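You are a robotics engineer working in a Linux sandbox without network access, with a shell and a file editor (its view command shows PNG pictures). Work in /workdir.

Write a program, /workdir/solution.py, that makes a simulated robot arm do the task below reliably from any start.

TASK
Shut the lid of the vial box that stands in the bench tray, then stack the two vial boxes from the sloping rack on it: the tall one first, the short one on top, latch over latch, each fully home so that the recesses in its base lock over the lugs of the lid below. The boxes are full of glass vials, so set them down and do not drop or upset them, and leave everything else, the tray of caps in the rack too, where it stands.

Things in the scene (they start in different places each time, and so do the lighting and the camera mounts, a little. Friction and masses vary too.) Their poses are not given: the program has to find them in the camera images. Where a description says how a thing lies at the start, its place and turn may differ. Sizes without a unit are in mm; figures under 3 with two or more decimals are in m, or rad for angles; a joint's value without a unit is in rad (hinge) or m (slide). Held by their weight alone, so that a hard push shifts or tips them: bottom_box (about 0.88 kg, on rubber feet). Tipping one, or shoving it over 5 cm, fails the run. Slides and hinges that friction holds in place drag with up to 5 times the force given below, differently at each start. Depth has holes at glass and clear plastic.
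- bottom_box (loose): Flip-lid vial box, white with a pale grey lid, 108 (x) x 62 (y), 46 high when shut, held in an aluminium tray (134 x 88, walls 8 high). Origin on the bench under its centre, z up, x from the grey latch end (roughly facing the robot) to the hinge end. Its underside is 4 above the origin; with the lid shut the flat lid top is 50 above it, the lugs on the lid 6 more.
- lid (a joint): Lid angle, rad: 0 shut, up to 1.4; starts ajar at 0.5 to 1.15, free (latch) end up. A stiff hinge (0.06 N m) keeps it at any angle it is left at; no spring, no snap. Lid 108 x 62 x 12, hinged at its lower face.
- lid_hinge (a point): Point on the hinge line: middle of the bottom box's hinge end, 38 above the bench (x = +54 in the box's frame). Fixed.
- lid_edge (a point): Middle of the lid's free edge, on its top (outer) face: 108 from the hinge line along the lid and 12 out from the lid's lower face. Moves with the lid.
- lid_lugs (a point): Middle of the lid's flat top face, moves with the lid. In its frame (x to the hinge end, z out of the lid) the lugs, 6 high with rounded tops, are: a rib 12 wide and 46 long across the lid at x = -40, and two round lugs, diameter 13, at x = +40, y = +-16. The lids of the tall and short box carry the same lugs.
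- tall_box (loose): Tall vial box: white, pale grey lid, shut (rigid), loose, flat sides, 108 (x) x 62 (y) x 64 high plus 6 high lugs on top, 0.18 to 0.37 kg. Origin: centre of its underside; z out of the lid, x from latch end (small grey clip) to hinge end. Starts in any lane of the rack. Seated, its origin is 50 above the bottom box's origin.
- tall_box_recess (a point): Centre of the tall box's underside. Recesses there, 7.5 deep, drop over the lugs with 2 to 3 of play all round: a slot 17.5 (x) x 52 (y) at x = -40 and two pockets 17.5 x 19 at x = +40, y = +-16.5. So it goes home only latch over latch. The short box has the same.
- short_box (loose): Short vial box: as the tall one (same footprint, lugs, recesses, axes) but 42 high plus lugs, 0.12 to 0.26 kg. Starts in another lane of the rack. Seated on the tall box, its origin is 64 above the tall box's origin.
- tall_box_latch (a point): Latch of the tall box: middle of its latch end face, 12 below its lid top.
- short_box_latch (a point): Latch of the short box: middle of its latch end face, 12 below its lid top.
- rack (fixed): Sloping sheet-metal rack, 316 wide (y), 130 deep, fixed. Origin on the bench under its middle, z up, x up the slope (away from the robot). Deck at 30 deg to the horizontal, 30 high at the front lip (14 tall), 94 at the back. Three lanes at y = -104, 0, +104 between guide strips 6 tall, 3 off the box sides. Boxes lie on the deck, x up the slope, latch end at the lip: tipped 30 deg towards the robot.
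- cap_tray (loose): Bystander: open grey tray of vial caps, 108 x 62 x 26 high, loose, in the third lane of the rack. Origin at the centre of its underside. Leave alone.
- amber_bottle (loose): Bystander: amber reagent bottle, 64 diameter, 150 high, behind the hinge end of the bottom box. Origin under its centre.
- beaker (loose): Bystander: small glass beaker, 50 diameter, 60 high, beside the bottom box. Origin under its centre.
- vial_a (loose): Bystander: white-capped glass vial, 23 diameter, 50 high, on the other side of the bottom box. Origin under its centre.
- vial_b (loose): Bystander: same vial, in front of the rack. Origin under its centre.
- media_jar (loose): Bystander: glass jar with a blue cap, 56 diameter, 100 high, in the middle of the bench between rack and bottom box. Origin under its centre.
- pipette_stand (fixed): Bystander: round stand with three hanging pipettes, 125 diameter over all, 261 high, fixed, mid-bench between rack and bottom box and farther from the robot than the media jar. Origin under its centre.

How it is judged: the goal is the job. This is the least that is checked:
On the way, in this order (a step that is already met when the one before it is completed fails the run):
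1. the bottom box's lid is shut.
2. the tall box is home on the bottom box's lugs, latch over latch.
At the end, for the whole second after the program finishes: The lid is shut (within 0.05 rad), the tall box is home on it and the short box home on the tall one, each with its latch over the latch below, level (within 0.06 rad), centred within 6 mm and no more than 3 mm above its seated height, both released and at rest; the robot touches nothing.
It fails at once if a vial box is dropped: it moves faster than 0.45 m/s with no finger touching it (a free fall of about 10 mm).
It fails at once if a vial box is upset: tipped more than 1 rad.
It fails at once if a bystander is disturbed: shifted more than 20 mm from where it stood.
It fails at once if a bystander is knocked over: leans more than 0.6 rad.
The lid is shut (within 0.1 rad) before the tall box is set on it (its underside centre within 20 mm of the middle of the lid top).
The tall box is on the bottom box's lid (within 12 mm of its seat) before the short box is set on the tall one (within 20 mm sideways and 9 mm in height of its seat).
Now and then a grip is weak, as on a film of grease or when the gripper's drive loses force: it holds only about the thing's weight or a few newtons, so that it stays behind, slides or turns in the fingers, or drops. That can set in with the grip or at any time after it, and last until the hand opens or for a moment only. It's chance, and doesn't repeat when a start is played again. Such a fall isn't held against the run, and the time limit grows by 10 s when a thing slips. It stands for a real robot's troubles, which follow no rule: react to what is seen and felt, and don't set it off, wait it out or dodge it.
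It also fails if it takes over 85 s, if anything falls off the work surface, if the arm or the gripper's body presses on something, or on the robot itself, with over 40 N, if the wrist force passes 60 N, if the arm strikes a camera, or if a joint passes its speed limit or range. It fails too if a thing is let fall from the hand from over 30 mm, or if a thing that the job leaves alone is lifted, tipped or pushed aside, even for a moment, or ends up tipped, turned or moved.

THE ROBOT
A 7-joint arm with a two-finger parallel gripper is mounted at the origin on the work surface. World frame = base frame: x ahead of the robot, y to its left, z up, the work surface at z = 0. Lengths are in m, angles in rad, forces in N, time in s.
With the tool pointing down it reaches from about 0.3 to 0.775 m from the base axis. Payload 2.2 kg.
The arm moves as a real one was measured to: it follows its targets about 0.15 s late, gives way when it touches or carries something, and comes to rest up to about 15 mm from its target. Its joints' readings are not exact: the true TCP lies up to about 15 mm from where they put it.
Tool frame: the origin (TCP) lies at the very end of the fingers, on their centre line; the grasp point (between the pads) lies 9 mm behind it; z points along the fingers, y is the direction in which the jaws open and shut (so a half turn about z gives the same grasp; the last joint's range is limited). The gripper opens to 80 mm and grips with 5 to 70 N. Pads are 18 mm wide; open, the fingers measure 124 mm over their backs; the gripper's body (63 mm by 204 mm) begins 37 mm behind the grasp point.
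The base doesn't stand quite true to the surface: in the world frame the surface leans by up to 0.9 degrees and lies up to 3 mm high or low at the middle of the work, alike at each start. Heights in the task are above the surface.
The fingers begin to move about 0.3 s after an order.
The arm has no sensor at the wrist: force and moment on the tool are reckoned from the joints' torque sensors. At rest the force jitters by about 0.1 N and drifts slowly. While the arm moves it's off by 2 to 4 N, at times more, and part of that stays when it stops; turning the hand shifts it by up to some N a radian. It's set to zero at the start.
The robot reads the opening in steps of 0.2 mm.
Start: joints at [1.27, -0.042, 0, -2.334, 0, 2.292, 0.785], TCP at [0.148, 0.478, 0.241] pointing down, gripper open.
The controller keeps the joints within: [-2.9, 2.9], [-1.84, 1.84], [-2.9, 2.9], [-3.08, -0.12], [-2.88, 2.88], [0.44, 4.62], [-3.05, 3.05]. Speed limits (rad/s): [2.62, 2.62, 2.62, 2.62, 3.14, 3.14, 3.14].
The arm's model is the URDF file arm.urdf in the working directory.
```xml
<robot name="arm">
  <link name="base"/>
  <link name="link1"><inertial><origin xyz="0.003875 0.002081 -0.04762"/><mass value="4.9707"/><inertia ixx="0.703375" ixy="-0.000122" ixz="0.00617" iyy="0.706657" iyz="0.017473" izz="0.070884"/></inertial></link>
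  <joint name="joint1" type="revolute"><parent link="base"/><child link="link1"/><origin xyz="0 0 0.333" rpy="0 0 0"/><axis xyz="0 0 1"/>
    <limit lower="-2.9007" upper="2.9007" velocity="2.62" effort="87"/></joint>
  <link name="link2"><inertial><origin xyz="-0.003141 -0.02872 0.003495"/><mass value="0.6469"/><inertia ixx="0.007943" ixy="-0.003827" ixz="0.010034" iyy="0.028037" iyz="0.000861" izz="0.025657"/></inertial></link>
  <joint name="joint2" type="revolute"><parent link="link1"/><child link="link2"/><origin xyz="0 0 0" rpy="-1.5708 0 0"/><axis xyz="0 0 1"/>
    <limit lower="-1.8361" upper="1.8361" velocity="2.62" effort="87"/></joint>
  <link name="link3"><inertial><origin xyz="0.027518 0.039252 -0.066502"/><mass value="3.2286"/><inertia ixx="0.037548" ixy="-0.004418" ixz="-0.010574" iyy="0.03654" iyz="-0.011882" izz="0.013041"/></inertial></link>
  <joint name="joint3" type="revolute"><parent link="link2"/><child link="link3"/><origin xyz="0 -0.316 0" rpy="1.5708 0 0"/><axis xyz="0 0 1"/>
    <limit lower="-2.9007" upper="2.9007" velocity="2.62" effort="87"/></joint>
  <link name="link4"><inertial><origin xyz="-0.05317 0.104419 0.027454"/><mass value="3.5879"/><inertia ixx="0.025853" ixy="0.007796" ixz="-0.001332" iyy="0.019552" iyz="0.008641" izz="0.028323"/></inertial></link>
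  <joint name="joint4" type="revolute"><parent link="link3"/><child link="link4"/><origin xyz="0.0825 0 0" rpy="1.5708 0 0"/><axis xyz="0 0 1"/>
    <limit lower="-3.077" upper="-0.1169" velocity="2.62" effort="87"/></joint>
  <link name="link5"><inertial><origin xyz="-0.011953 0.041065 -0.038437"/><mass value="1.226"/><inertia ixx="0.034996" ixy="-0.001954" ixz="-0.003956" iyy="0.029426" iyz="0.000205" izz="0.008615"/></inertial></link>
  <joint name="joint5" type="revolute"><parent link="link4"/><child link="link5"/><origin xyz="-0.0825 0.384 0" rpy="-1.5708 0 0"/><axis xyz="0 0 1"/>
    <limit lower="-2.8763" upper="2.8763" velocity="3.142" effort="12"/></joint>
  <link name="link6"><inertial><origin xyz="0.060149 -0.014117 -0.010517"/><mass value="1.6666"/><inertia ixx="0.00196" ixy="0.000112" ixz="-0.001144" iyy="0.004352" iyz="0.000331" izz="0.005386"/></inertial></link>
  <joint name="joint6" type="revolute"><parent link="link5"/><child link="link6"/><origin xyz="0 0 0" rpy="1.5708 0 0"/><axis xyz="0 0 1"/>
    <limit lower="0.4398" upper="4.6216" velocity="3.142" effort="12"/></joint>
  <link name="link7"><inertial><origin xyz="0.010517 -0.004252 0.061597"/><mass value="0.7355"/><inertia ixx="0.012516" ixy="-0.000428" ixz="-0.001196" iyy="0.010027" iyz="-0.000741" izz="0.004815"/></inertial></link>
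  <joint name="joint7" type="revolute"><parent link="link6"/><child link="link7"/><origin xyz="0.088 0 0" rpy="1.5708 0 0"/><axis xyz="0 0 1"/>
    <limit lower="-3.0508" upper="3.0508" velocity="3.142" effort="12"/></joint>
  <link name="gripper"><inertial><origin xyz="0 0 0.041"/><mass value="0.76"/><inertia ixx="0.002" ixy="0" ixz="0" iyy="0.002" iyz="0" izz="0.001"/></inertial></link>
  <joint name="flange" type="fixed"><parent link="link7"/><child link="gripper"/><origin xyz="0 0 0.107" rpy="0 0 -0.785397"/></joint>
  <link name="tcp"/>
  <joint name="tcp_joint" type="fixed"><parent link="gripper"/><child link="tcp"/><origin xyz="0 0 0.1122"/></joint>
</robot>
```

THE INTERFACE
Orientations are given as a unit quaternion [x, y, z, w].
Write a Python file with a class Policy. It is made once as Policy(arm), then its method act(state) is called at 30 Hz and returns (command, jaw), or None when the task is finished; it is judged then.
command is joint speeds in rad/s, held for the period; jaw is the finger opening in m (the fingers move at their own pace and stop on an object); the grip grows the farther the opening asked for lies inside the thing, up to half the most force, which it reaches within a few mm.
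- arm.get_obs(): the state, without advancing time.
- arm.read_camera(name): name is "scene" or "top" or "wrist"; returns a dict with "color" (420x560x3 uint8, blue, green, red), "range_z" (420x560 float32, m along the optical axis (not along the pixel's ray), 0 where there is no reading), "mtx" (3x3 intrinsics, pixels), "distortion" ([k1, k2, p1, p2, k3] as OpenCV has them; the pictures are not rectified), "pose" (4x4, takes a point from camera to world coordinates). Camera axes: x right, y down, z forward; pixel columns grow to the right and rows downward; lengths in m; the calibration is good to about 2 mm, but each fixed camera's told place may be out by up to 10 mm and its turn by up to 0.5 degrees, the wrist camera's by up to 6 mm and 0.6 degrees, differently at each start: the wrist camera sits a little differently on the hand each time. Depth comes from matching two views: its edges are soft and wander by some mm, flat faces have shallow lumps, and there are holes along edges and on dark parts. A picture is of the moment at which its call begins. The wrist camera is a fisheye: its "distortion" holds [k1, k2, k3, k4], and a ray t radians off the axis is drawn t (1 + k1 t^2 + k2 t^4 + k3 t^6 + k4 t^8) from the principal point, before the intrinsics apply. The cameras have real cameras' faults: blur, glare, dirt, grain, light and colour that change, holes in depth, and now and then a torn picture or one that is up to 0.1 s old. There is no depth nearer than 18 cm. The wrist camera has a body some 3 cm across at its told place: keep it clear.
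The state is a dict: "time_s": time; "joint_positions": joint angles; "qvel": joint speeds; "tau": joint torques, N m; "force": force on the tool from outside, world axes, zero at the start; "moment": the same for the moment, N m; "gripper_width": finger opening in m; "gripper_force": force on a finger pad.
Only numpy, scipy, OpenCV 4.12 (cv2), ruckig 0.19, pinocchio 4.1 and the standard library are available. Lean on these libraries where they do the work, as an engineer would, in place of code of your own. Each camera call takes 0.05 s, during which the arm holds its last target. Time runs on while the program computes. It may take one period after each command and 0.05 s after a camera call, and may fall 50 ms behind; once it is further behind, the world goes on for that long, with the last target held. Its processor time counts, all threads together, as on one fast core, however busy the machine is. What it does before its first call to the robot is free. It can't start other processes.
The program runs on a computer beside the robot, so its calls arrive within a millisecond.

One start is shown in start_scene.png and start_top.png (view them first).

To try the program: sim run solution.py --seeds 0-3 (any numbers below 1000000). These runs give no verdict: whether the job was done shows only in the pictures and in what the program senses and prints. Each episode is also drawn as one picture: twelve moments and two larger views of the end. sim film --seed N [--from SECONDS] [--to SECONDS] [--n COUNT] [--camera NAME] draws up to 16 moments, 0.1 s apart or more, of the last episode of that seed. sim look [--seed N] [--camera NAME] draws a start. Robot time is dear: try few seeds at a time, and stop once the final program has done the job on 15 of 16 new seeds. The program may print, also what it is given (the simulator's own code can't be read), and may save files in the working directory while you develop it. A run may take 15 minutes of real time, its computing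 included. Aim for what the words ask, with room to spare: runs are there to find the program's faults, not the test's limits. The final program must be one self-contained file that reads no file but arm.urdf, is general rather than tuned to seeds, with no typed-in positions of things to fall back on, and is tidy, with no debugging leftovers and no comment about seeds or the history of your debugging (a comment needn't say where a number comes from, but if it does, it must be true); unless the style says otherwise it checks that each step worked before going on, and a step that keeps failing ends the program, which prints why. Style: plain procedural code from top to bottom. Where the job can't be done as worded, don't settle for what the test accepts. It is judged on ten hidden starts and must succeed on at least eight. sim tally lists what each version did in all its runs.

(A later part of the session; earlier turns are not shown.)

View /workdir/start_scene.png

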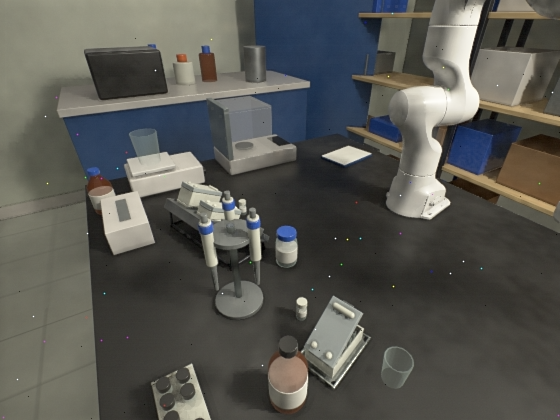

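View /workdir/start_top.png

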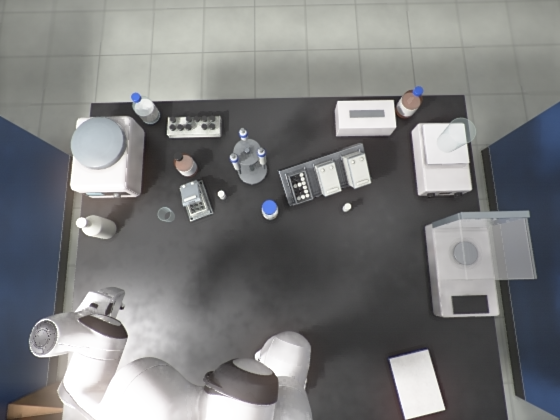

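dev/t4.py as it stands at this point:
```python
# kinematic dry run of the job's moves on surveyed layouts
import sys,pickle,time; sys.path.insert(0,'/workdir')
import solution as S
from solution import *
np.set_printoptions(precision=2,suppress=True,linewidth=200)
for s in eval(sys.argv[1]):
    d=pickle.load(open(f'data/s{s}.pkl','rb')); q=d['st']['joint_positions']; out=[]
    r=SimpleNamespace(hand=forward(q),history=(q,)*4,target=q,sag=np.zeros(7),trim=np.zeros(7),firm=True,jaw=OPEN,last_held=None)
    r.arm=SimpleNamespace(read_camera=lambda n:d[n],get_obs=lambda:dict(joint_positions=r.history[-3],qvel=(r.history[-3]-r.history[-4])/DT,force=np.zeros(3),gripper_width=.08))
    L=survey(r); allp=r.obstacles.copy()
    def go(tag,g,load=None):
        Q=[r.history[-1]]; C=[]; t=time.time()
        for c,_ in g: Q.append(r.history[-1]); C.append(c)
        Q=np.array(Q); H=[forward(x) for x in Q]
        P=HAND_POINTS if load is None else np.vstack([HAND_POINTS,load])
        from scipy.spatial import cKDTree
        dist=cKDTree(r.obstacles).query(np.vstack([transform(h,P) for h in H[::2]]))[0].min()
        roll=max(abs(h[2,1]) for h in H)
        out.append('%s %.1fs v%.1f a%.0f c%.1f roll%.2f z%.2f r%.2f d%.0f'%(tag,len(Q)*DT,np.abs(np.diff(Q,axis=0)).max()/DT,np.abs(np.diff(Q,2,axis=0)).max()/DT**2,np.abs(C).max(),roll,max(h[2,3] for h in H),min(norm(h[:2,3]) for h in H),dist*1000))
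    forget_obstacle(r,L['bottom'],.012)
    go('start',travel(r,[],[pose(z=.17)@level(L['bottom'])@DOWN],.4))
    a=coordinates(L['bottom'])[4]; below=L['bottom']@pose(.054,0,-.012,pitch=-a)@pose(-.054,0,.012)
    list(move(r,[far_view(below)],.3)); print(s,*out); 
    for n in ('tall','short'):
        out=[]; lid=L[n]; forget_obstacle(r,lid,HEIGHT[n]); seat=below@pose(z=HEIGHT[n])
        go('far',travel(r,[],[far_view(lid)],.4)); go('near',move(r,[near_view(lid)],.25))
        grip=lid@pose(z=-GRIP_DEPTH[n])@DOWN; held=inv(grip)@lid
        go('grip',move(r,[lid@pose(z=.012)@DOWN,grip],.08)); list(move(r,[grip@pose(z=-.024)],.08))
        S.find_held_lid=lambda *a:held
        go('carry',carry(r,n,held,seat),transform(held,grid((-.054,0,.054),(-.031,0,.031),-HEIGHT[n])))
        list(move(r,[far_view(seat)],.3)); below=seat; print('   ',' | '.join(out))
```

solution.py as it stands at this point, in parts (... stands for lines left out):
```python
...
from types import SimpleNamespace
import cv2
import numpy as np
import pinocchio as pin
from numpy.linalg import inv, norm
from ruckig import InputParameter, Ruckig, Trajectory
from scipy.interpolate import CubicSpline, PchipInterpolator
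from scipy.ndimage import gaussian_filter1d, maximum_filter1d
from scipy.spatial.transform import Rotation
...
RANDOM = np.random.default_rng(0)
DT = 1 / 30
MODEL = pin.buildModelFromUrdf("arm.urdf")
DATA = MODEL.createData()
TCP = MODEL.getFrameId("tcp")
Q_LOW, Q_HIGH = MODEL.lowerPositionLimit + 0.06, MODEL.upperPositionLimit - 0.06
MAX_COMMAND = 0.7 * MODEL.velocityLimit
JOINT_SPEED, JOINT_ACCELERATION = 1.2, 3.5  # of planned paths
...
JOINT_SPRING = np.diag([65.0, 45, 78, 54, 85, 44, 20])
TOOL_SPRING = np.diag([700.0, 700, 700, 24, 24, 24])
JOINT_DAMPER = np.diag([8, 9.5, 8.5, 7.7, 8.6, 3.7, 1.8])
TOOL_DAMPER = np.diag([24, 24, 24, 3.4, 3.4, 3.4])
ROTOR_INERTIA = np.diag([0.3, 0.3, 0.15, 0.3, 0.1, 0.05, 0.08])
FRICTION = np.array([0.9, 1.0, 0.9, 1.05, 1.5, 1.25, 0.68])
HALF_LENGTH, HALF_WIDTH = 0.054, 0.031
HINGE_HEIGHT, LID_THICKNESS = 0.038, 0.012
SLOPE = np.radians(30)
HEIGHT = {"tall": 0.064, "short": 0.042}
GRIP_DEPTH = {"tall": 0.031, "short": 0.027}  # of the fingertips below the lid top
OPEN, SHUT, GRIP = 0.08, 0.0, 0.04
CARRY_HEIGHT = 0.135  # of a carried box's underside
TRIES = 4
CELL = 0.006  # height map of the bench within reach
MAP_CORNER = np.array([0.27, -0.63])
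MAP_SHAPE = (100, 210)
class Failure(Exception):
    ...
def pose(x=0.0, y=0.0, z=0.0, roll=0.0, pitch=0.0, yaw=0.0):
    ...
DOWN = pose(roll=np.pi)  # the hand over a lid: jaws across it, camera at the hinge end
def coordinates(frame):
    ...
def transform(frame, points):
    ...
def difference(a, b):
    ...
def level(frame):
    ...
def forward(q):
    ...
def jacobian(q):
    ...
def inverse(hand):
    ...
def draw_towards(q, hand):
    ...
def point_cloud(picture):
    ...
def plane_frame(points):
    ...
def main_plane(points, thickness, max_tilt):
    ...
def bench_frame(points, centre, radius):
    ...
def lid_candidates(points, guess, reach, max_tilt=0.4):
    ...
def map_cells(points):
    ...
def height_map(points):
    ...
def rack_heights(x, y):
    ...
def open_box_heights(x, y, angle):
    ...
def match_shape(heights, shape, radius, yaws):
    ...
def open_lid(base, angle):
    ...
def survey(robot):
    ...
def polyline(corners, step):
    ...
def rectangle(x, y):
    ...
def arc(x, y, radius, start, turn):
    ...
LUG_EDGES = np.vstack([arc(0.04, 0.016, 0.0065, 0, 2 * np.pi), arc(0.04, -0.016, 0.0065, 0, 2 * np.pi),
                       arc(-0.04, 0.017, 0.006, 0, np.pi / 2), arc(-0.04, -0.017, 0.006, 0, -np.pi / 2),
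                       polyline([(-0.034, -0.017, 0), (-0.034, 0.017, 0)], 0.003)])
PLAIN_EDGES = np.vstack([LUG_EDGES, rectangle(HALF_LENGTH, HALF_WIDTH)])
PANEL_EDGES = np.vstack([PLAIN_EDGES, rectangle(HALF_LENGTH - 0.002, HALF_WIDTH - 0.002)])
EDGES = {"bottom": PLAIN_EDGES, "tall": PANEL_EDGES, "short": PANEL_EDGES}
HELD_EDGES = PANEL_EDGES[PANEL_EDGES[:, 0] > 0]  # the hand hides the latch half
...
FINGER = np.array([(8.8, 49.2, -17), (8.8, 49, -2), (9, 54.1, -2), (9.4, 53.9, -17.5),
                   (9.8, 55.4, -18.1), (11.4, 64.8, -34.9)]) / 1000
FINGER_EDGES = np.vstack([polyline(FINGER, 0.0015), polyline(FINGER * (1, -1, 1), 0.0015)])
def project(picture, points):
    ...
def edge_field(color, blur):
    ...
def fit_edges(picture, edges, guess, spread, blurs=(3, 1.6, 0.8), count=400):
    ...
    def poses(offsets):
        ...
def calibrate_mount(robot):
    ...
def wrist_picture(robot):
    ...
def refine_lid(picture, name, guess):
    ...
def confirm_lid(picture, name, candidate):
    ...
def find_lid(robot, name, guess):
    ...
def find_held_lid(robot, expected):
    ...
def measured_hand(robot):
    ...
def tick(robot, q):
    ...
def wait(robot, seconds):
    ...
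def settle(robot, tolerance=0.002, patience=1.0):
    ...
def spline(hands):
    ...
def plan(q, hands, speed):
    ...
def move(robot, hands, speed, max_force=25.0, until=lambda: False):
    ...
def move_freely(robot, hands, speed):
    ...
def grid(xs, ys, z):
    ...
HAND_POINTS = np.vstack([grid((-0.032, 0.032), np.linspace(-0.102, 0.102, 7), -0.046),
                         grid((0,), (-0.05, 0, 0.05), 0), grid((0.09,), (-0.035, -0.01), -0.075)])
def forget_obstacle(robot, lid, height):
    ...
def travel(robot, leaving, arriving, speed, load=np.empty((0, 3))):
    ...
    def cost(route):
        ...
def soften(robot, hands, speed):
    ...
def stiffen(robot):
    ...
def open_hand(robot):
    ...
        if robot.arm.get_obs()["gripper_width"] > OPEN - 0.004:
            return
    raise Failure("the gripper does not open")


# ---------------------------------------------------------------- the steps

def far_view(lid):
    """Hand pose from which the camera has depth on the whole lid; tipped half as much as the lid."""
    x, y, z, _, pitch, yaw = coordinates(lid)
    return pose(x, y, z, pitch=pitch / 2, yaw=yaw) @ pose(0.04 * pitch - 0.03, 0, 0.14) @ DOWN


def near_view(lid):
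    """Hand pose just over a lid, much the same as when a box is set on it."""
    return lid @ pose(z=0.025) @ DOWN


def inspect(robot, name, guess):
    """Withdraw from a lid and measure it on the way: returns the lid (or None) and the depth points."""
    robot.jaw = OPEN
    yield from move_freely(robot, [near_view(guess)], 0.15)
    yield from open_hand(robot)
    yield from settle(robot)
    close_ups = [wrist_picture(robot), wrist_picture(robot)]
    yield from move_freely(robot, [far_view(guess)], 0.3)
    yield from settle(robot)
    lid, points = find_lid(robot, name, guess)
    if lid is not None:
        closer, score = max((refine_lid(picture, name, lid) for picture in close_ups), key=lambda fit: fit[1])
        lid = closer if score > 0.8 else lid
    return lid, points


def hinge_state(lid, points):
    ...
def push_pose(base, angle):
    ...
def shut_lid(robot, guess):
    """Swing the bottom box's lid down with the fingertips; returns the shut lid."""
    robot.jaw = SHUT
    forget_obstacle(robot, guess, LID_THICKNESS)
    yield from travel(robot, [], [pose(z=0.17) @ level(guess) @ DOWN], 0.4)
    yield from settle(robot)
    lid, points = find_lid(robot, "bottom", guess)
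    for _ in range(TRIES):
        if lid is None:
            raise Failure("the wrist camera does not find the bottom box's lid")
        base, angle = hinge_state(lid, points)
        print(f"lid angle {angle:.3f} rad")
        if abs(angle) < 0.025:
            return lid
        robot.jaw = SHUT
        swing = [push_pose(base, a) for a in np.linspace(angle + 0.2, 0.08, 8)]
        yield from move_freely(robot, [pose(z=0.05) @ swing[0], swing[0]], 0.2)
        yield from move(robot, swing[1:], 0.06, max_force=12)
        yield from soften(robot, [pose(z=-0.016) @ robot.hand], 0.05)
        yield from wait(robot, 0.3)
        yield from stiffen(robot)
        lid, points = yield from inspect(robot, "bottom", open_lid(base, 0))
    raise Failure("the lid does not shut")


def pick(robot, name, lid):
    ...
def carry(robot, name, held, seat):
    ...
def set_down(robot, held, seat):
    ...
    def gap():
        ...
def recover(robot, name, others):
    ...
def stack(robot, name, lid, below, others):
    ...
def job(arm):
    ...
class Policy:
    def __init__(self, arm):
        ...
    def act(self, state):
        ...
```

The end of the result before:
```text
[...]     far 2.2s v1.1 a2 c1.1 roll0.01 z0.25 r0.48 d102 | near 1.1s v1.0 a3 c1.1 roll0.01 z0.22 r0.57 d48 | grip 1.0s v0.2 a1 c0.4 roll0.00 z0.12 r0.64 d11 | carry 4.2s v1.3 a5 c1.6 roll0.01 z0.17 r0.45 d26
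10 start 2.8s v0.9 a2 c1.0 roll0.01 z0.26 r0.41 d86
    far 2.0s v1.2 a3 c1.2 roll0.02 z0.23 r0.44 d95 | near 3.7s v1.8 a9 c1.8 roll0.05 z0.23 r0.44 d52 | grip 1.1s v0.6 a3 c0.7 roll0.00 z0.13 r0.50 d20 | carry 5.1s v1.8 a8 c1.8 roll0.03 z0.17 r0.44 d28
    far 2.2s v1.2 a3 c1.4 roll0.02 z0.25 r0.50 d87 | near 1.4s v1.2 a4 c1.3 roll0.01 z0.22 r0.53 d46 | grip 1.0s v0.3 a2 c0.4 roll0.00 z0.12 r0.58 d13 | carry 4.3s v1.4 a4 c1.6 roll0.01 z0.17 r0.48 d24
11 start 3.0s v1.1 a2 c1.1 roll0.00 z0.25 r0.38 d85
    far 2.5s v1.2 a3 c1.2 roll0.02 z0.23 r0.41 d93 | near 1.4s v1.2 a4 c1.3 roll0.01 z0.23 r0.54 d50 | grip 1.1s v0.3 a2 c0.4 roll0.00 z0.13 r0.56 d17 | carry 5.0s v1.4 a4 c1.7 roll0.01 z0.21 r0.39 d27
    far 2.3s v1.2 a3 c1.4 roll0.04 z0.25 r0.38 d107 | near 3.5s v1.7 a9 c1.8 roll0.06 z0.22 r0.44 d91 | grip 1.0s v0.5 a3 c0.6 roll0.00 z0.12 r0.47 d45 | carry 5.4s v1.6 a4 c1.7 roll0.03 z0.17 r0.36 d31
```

```bash
cd /workdir; python3 - <<'E'
s=open('solution.py').read()
i=s.index("def far_view("); j=s.index("def near_view(")
s=s[:i]+'''def far_view(lid):
    """Upright hand pose from which the camera has depth on the whole lid, level or tipped."""
    pitch = coordinates(lid)[4]
    return level(lid) @ pose(0.08 * pitch - 0.03, 0, 0.135 + 0.06 * abs(pitch)) @ DOWN


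'''+s[j:]
s=s.replace("[pose(z=0.17) @ level(guess) @ DOWN]","[far_view(guess)]")
open('solution.py','w').write(s)
t=open('dev/t4.py').read()
t=t.replace("[pose(z=.17)@level(L['bottom'])@DOWN]","[far_view(L['bottom'])]")
t=t.replace("dist=cKDTree(r.obstacles).query(np.vstack([transform(h,P) for h in H[::2]]))[0].min()","""P=np.vstack([P,grid(np.linspace(-.032,.032,5),np.linspace(-.102,.102,15),-.046),grid((-.032,.032),(-.102,.102),-.1)]); O=r.obstacles
        for k in ('tall','short'): O=O[(np.abs(transform(inv(L[k]),O)+(0,0,.04))>(.085,.07,.055)).any(1)] if tag in('grip','carry') else O
        dist=cKDTree(O).query(np.vstack([transform(h,P) for h in H[::2]]))[0].min()""")
open('dev/t4.py','w').write(t)
E
OMP_NUM_THREADS=1 python3 dev/t4.py "range(12)" | sed 's/ r0\.[0-9]*//g'
```

```text
0 start 2.8s v0.9 a2 c1.0 roll0.02 z0.28 d105
    far 2.4s v1.2 a2 c1.2 roll0.01 z0.28 d39 | near 1.3s v1.2 a4 c1.3 roll0.00 z0.28 d53 | grip 1.1s v0.2 a1 c0.3 roll0.00 z0.13 d21 | carry 4.6s v1.3 a6 c1.4 roll0.00 z0.17 d10
    far 2.2s v1.2 a3 c1.2 roll0.01 z0.26 d72 | near 1.5s v1.2 a4 c1.3 roll0.00 z0.26 d81 | grip 1.0s v0.3 a2 c0.4 roll0.00 z0.12 d74 | carry 4.4s v1.3 a5 c1.5 roll0.00 z0.17 d37
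1 start 1.8s v0.8 a2 c0.9 roll0.01 z0.28 d135
    far 2.0s v1.2 a2 c1.2 roll0.00 z0.28 d83 | near 2.6s v1.4 a6 c1.8 roll0.17 z0.28 d48 | grip 1.3s v0.9 a3 c1.0 roll0.00 z0.13 d14 | carry 4.8s v1.5 a7 c1.7 roll0.12 z0.17 d27
    far 2.3s v1.1 a2 c1.1 roll0.01 z0.26 d85 | near 1.9s v1.1 a5 c1.4 roll0.06 z0.26 d48 | grip 1.1s v0.5 a3 c0.7 roll0.00 z0.12 d22 | carry 4.8s v1.4 a6 c1.5 roll0.04 z0.17 d29
2 start 3.1s v1.0 a2 c1.1 roll0.01 z0.29 d69
    far 2.3s v1.1 a2 c1.1 roll0.01 z0.28 d51 | near 2.3s v1.4 a7 c1.8 roll0.02 z0.28 d46 | grip 1.1s v0.4 a3 c0.6 roll0.00 z0.13 d26 | carry 5.4s v1.6 a6 c1.8 roll0.01 z0.17 d28
    far 2.5s v1.0 a2 c1.0 roll0.01 z0.26 d67 | near 1.4s v1.2 a4 c1.3 roll0.00 z0.26 d81 | grip 1.0s v0.2 a1 c0.4 roll0.00 z0.12 d57 | carry 4.9s v1.4 a4 c1.4 roll0.00 z0.17 d39
3 start 2.3s v0.9 a2 c1.0 roll0.01 z0.29 d122
    far 1.7s v0.9 a2 c0.9 roll0.00 z0.28 d109 | near 1.6s v1.2 a3 c1.3 roll0.04 z0.28 d73 | grip 1.1s v0.5 a3 c0.7 roll0.00 z0.13 d29 | carry 3.7s v1.3 a5 c1.5 roll0.03 z0.17 d28
    far 2.2s v0.9 a2 c0.9 roll0.00 z0.26 d106 | near 1.6s v1.2 a4 c1.3 roll0.03 z0.26 d51 | grip 1.0s v0.4 a2 c0.6 roll0.00 z0.12 d22 | carry 4.4s v1.4 a5 c1.4 roll0.02 z0.17 d28
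4 start 2.8s v0.9 a2 c1.0 roll0.00 z0.28 d85
    far 1.7s v0.8 a2 c0.8 roll0.00 z0.28 d83 | near 2.6s v1.5 a8 c1.8 roll0.15 z0.28 d50 | grip 1.3s v0.8 a3 c1.0 roll0.00 z0.13 d26 | carry 4.2s v1.4 a7 c1.9 roll0.12 z0.17 d29
    far 1.5s v0.7 a1 c0.7 roll0.00 z0.26 d110 | near 1.7s v1.2 a4 c1.3 roll0.06 z0.26 d56 | grip 1.1s v0.5 a3 c0.7 roll0.00 z0.12 d53 | carry 3.1s v1.3 a5 c1.5 roll0.04 z0.17 d44
5 start 1.7s v1.2 a2 c1.2 roll0.01 z0.26 d134
    far 2.6s v1.0 a2 c1.0 roll0.02 z0.28 d109 | near 1.6s v1.2 a4 c1.6 roll0.04 z0.28 d69 | grip 1.1s v0.5 a3 c0.7 roll0.00 z0.13 d26 | carry 4.9s v1.4 a5 c1.6 roll0.03 z0.17 d22
    far 2.1s v1.0 a2 c1.0 roll0.01 z0.26 d126 | near 1.6s v1.2 a4 c1.3 roll0.01 z0.26 d49 | grip 1.0s v0.3 a2 c0.5 roll0.00 z0.12 d22 | carry 4.2s v1.3 a4 c1.6 roll0.01 z0.17 d28
6 start 3.0s v1.0 a2 c1.1 roll0.02 z0.26 d124
    far 2.1s v1.2 a2 c1.2 roll0.00 z0.28 d89 | near 1.5s v1.2 a4 c1.3 roll0.01 z0.28 d46 | grip 1.1s v0.3 a2 c0.4 roll0.00 z0.13 d31 | carry 4.3s v1.4 a5 c1.5 roll0.01 z0.17 d27
    far 2.3s v1.1 a2 c1.1 roll0.01 z0.26 d92 | near 1.2s v1.2 a4 c1.3 roll0.00 z0.26 d84 | grip 1.0s v0.2 a1 c0.3 roll0.00 z0.12 d63 | carry 4.3s v1.3 a6 c1.6 roll0.01 z0.17 d44
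7 start 2.0s v0.8 a1 c0.9 roll0.00 z0.24 d128
    far 1.4s v0.6 a1 c0.7 roll0.00 z0.28 d129 | near 1.6s v1.2 a4 c1.2 roll0.02 z0.28 d61 | grip 1.1s v0.3 a2 c0.6 roll0.00 z0.13 d33 | carry 3.1s v1.3 a5 c1.8 roll0.01 z0.17 d11
    far 1.9s v0.9 a2 c0.9 roll0.00 z0.26 d148 | near 1.6s v1.2 a4 c1.5 roll0.05 z0.26 d51 | grip 1.1s v0.4 a3 c0.7 roll0.00 z0.12 d21 | carry 3.8s v1.3 a5 c1.8 roll0.04 z0.17 d30
8 start 3.1s v1.0 a2 c1.1 roll0.01 z0.29 d97
    far 1.8s v0.8 a2 c0.8 roll0.00 z0.28 d117 | near 1.5s v1.2 a4 c1.6 roll0.04 z0.28 d50 | grip 1.1s v0.4 a3 c0.7 roll0.00 z0.13 d65 | carry 3.8s v1.3 a6 c1.8 roll0.03 z0.17 d32
    far 2.1s v0.8 a2 c0.8 roll0.00 z0.26 d130 | near 1.4s v1.2 a4 c1.3 roll0.02 z0.26 d45 | grip 1.0s v0.3 a2 c0.5 roll0.00 z0.12 d21 | carry 4.0s v1.3 a5 c1.5 roll0.01 z0.17 d26
9 start 1.9s v0.7 a2 c0.8 roll0.00 z0.26 d131
    far 2.0s v0.8 a1 c0.8 roll0.00 z0.28 d85 | near 1.5s v1.2 a4 c1.3 roll0.02 z0.28 d52 | grip 1.1s v0.3 a2 c0.4 roll0.00 z0.13 d67 | carry 4.0s v1.3 a6 c1.7 roll0.01 z0.17 d27
    far 2.2s v0.8 a1 c0.8 roll0.00 z0.26 d96 | near 1.4s v1.2 a4 c1.3 roll0.01 z0.26 d48 | grip 1.0s v0.2 a1 c0.4 roll0.00 z0.12 d21 | carry 4.2s v1.3 a5 c1.6 roll0.01 z0.17 d26
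10 start 2.9s v1.1 a2 c1.1 roll0.01 z0.29 d82
    far 1.9s v1.2 a2 c1.2 roll0.00 z0.28 d89 | near 3.5s v1.9 a9 c1.8 roll0.02 z0.28 d52 | grip 1.1s v0.6 a3 c0.7 roll0.00 z0.13 d67 | carry 5.1s v1.8 a8 c1.8 roll0.03 z0.17 d30
    far 2.0s v1.2 a2 c1.2 roll0.01 z0.26 d84 | near 1.6s v1.2 a4 c1.3 roll0.01 z0.26 d46 | grip 1.0s v0.3 a2 c0.4 roll0.00 z0.12 d21 | carry 4.3s v1.4 a4 c1.6 roll0.01 z0.17 d26
11 start 3.0s v1.1 a2 c1.1 roll0.00 z0.24 d82
    far 2.4s v1.2 a2 c1.2 roll0.01 z0.28 d87 | near 1.7s v1.2 a4 c1.3 roll0.01 z0.28 d50 | grip 1.1s v0.3 a2 c0.4 roll0.00 z0.13 d24 | carry 5.0s v1.4 a4 c1.7 roll0.01 z0.21 d33
    far 2.2s v1.2 a2 c1.2 roll0.01 z0.26 d105 | near 3.1s v1.7 a8 c1.8 roll0.08 z0.26 d91 | grip 1.0s v0.5 a3 c0.6 roll0.00 z0.12 d45 | carry 5.4s v1.6 a4 c1.7 roll0.03 z0.17 d35
```

```bash
cd /workdir; python3 - <<'E'
t=open('dev/t4.py').read()
t=t.replace("        roll=max(","""        PP=np.vstack([transform(h,P) for h in H[::2]]); dd,ii=cKDTree(O).query(PP); k=dd.argmin()
        if dist<0.02: print('      close',tag,'t%.1f'%(k//len(P)*2*DT),P[k%len(P)]*1000,PP[k]*1000,O[ii[k]]*1000,'lid',L['tall'][:3,3]*1000,L['short'][:3,3]*1000)
        roll=max(""")
open('dev/t4.py','w').write(t)
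E
for w in 2 1; do sed -i -E "s/np.array\(\[100, 100, 100, [0-9.]+, [0-9.]+, [0-9.]+\]\)/np.array([100, 100, 100, $w, $w, $w])/" solution.py; echo w $w; OMP_NUM_THREADS=1 python3 dev/t4.py "(0,1,2,7,10,11)" | sed 's/ r0\.[0-9]*//g; s/far [^|]*|//' | grep -v start; done
```

```text
w 2
      close carry t4.2 [-0. -0. 33.] [ 470.   -242.21   88.27] [ 467.3  -246.77   79.7 ] lid [599.81 319.77 112.43] [559.61 223.23  93.37]
     near 1.3s v1.2 a4 c1.3 roll0.01 z0.28 d53 | grip 1.1s v0.2 a1 c0.3 roll0.00 z0.13 d21 | carry 4.6s v1.3 a5 c1.4 roll0.01 z0.17 d10
     near 1.4s v1.2 a4 c1.3 roll0.01 z0.26 d81 | grip 1.0s v0.3 a2 c0.4 roll0.00 z0.12 d74 | carry 4.4s v1.3 a5 c1.5 roll0.01 z0.17 d38
      close grip t1.3 [ -32. -102.  -46.] [417.56   7.32 109.41] [407.03  13.45 102.92] lid [466.66 -88.77 112.43] [ 492.06 -190.22   93.37]
     near 2.0s v1.2 a5 c1.5 roll0.19 z0.28 d48 | grip 1.3s v0.9 a3 c1.1 roll0.00 z0.13 d14 | carry 4.5s v1.3 a5 c1.4 roll0.13 z0.17 d27
     near 1.6s v1.2 a5 c1.4 roll0.09 z0.26 d48 | grip 1.1s v0.5 a3 c0.7 roll0.00 z0.12 d22 | carry 4.6s v1.3 a5 c1.5 roll0.06 z0.17 d29
     near 2.0s v1.2 a6 c1.5 roll0.01 z0.28 d46 | grip 1.1s v0.4 a3 c0.6 roll0.00 z0.13 d26 | carry 5.3s v1.5 a6 c1.8 roll0.02 z0.17 d27
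     near 1.4s v1.2 a4 c1.3 roll0.00 z0.26 d81 | grip 1.0s v0.2 a1 c0.4 roll0.00 z0.12 d57 | carry 4.9s v1.3 a4 c1.4 roll0.01 z0.17 d39
      close carry t1.0 [-54. -31.  33.] [401.36   8.72 110.96] [397.76  12.8  101.18] lid [491.35 -30.4  112.43] [ 481.53 -238.46   93.37]
     near 1.6s v1.2 a4 c1.2 roll0.02 z0.28 d61 | grip 1.1s v0.3 a2 c0.6 roll0.00 z0.13 d33 | carry 3.1s v1.3 a5 c1.8 roll0.01 z0.17 d11
     near 1.5s v1.2 a4 c1.3 roll0.07 z0.26 d51 | grip 1.1s v0.4 a3 c0.7 roll0.00 z0.12 d21 | carry 3.8s v1.2 a6 c1.8 roll0.05 z0.17 d30
     near 2.4s v1.4 a7 c1.8 roll0.10 z0.28 d52 | grip 1.1s v0.6 a3 c0.7 roll0.00 z0.13 d67 | carry 4.6s v1.4 a5 c1.6 roll0.09 z0.17 d30
     near 1.5s v1.2 a4 c1.3 roll0.02 z0.26 d46 | grip 1.0s v0.3 a2 c0.5 roll0.00 z0.12 d21 | carry 4.2s v1.3 a5 c1.6 roll0.02 z0.17 d26
     near 1.6s v1.2 a4 c1.3 roll0.02 z0.28 d50 | grip 1.1s v0.3 a2 c0.4 roll0.00 z0.13 d24 | carry 4.9s v1.4 a4 c1.7 roll0.01 z0.21 d34
     near 2.5s v1.4 a6 c1.8 roll0.08 z0.26 d91 | grip 1.0s v0.5 a3 c0.6 roll0.00 z0.12 d45 | carry 5.1s v1.5 a6 c1.5 roll0.03 z0.17 d33
w 1
      close carry t4.2 [-0. -0. 33.] [ 471.16 -241.58   87.31] [ 467.3  -246.77   79.7 ] lid [599.81 319.77 112.43] [559.61 223.23  93.37]
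     near 1.3s v1.2 a4 c1.3 roll0.01 z0.28 d53 | grip 1.1s v0.2 a1 c0.3 roll0.00 z0.13 d21 | carry 4.6s v1.3 a6 c1.4 roll0.01 z0.17 d10
     near 1.4s v1.2 a4 c1.3 roll0.02 z0.26 d81 | grip 1.0s v0.3 a2 c0.4 roll0.00 z0.12 d74 | carry 4.4s v1.3 a5 c1.4 roll0.01 z0.17 d38
      close grip t1.3 [ -32. -102.  -46.] [417.56   7.32 109.41] [407.03  13.45 102.92] lid [466.66 -88.77 112.43] [ 492.06 -190.22   93.37]
     near 1.9s v1.2 a4 c1.3 roll0.22 z0.28 d48 | grip 1.3s v0.9 a3 c1.2 roll0.00 z0.13 d14 | carry 4.6s v1.2 a5 c1.5 roll0.15 z0.17 d27
     near 1.5s v1.2 a4 c1.4 roll0.11 z0.26 d48 | grip 1.1s v0.5 a3 c0.7 roll0.00 z0.12 d22 | carry 4.6s v1.3 a5 c1.5 roll0.08 z0.17 d29
     near 1.9s v1.2 a5 c1.5 roll0.04 z0.28 d46 | grip 1.1s v0.4 a3 c0.6 roll0.00 z0.13 d26 | carry 5.1s v1.4 a6 c1.8 roll0.04 z0.17 d24
     near 1.4s v1.2 a4 c1.3 roll0.00 z0.26 d81 | grip 1.0s v0.2 a1 c0.4 roll0.00 z0.12 d57 | carry 4.8s v1.3 a4 c1.3 roll0.01 z0.17 d38
      close carry t1.0 [-54. -31.  33.] [400.98   9.02 111.41] [397.76  12.8  101.18] lid [491.35 -30.4  112.43] [ 481.53 -238.46   93.37]
     near 1.6s v1.2 a4 c1.2 roll0.03 z0.28 d61 | grip 1.1s v0.3 a2 c0.6 roll0.00 z0.13 d33 | carry 3.1s v1.3 a5 c1.8 roll0.02 z0.17 d11
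     near 1.5s v1.2 a4 c1.3 roll0.09 z0.26 d51 | grip 1.0s v0.4 a3 c0.7 roll0.00 z0.12 d21 | carry 3.8s v1.2 a5 c1.8 roll0.06 z0.17 d30
     near 2.0s v1.2 a6 c1.7 roll0.15 z0.28 d52 | grip 1.1s v0.6 a3 c0.7 roll0.00 z0.13 d67 | carry 4.4s v1.3 a6 c1.8 roll0.12 z0.17 d30
     near 1.5s v1.2 a4 c1.3 roll0.04 z0.26 d46 | grip 1.0s v0.3 a2 c0.5 roll0.00 z0.12 d21 | carry 4.2s v1.3 a5 c1.7 roll0.03 z0.17 d26
     near 1.6s v1.2 a4 c1.4 roll0.01 z0.28 d50 | grip 1.1s v0.3 a2 c0.4 roll0.00 z0.13 d24 | carry 4.9s v1.3 a5 c1.7 roll0.01 z0.21 d34
     near 2.2s v1.3 a7 c1.8 roll0.03 z0.26 d91 | grip 1.0s v0.5 a3 c0.6 roll0.00 z0.12 d45 | carry 5.0s v1.5 a6 c1.6 roll0.05 z0.17 d32
```

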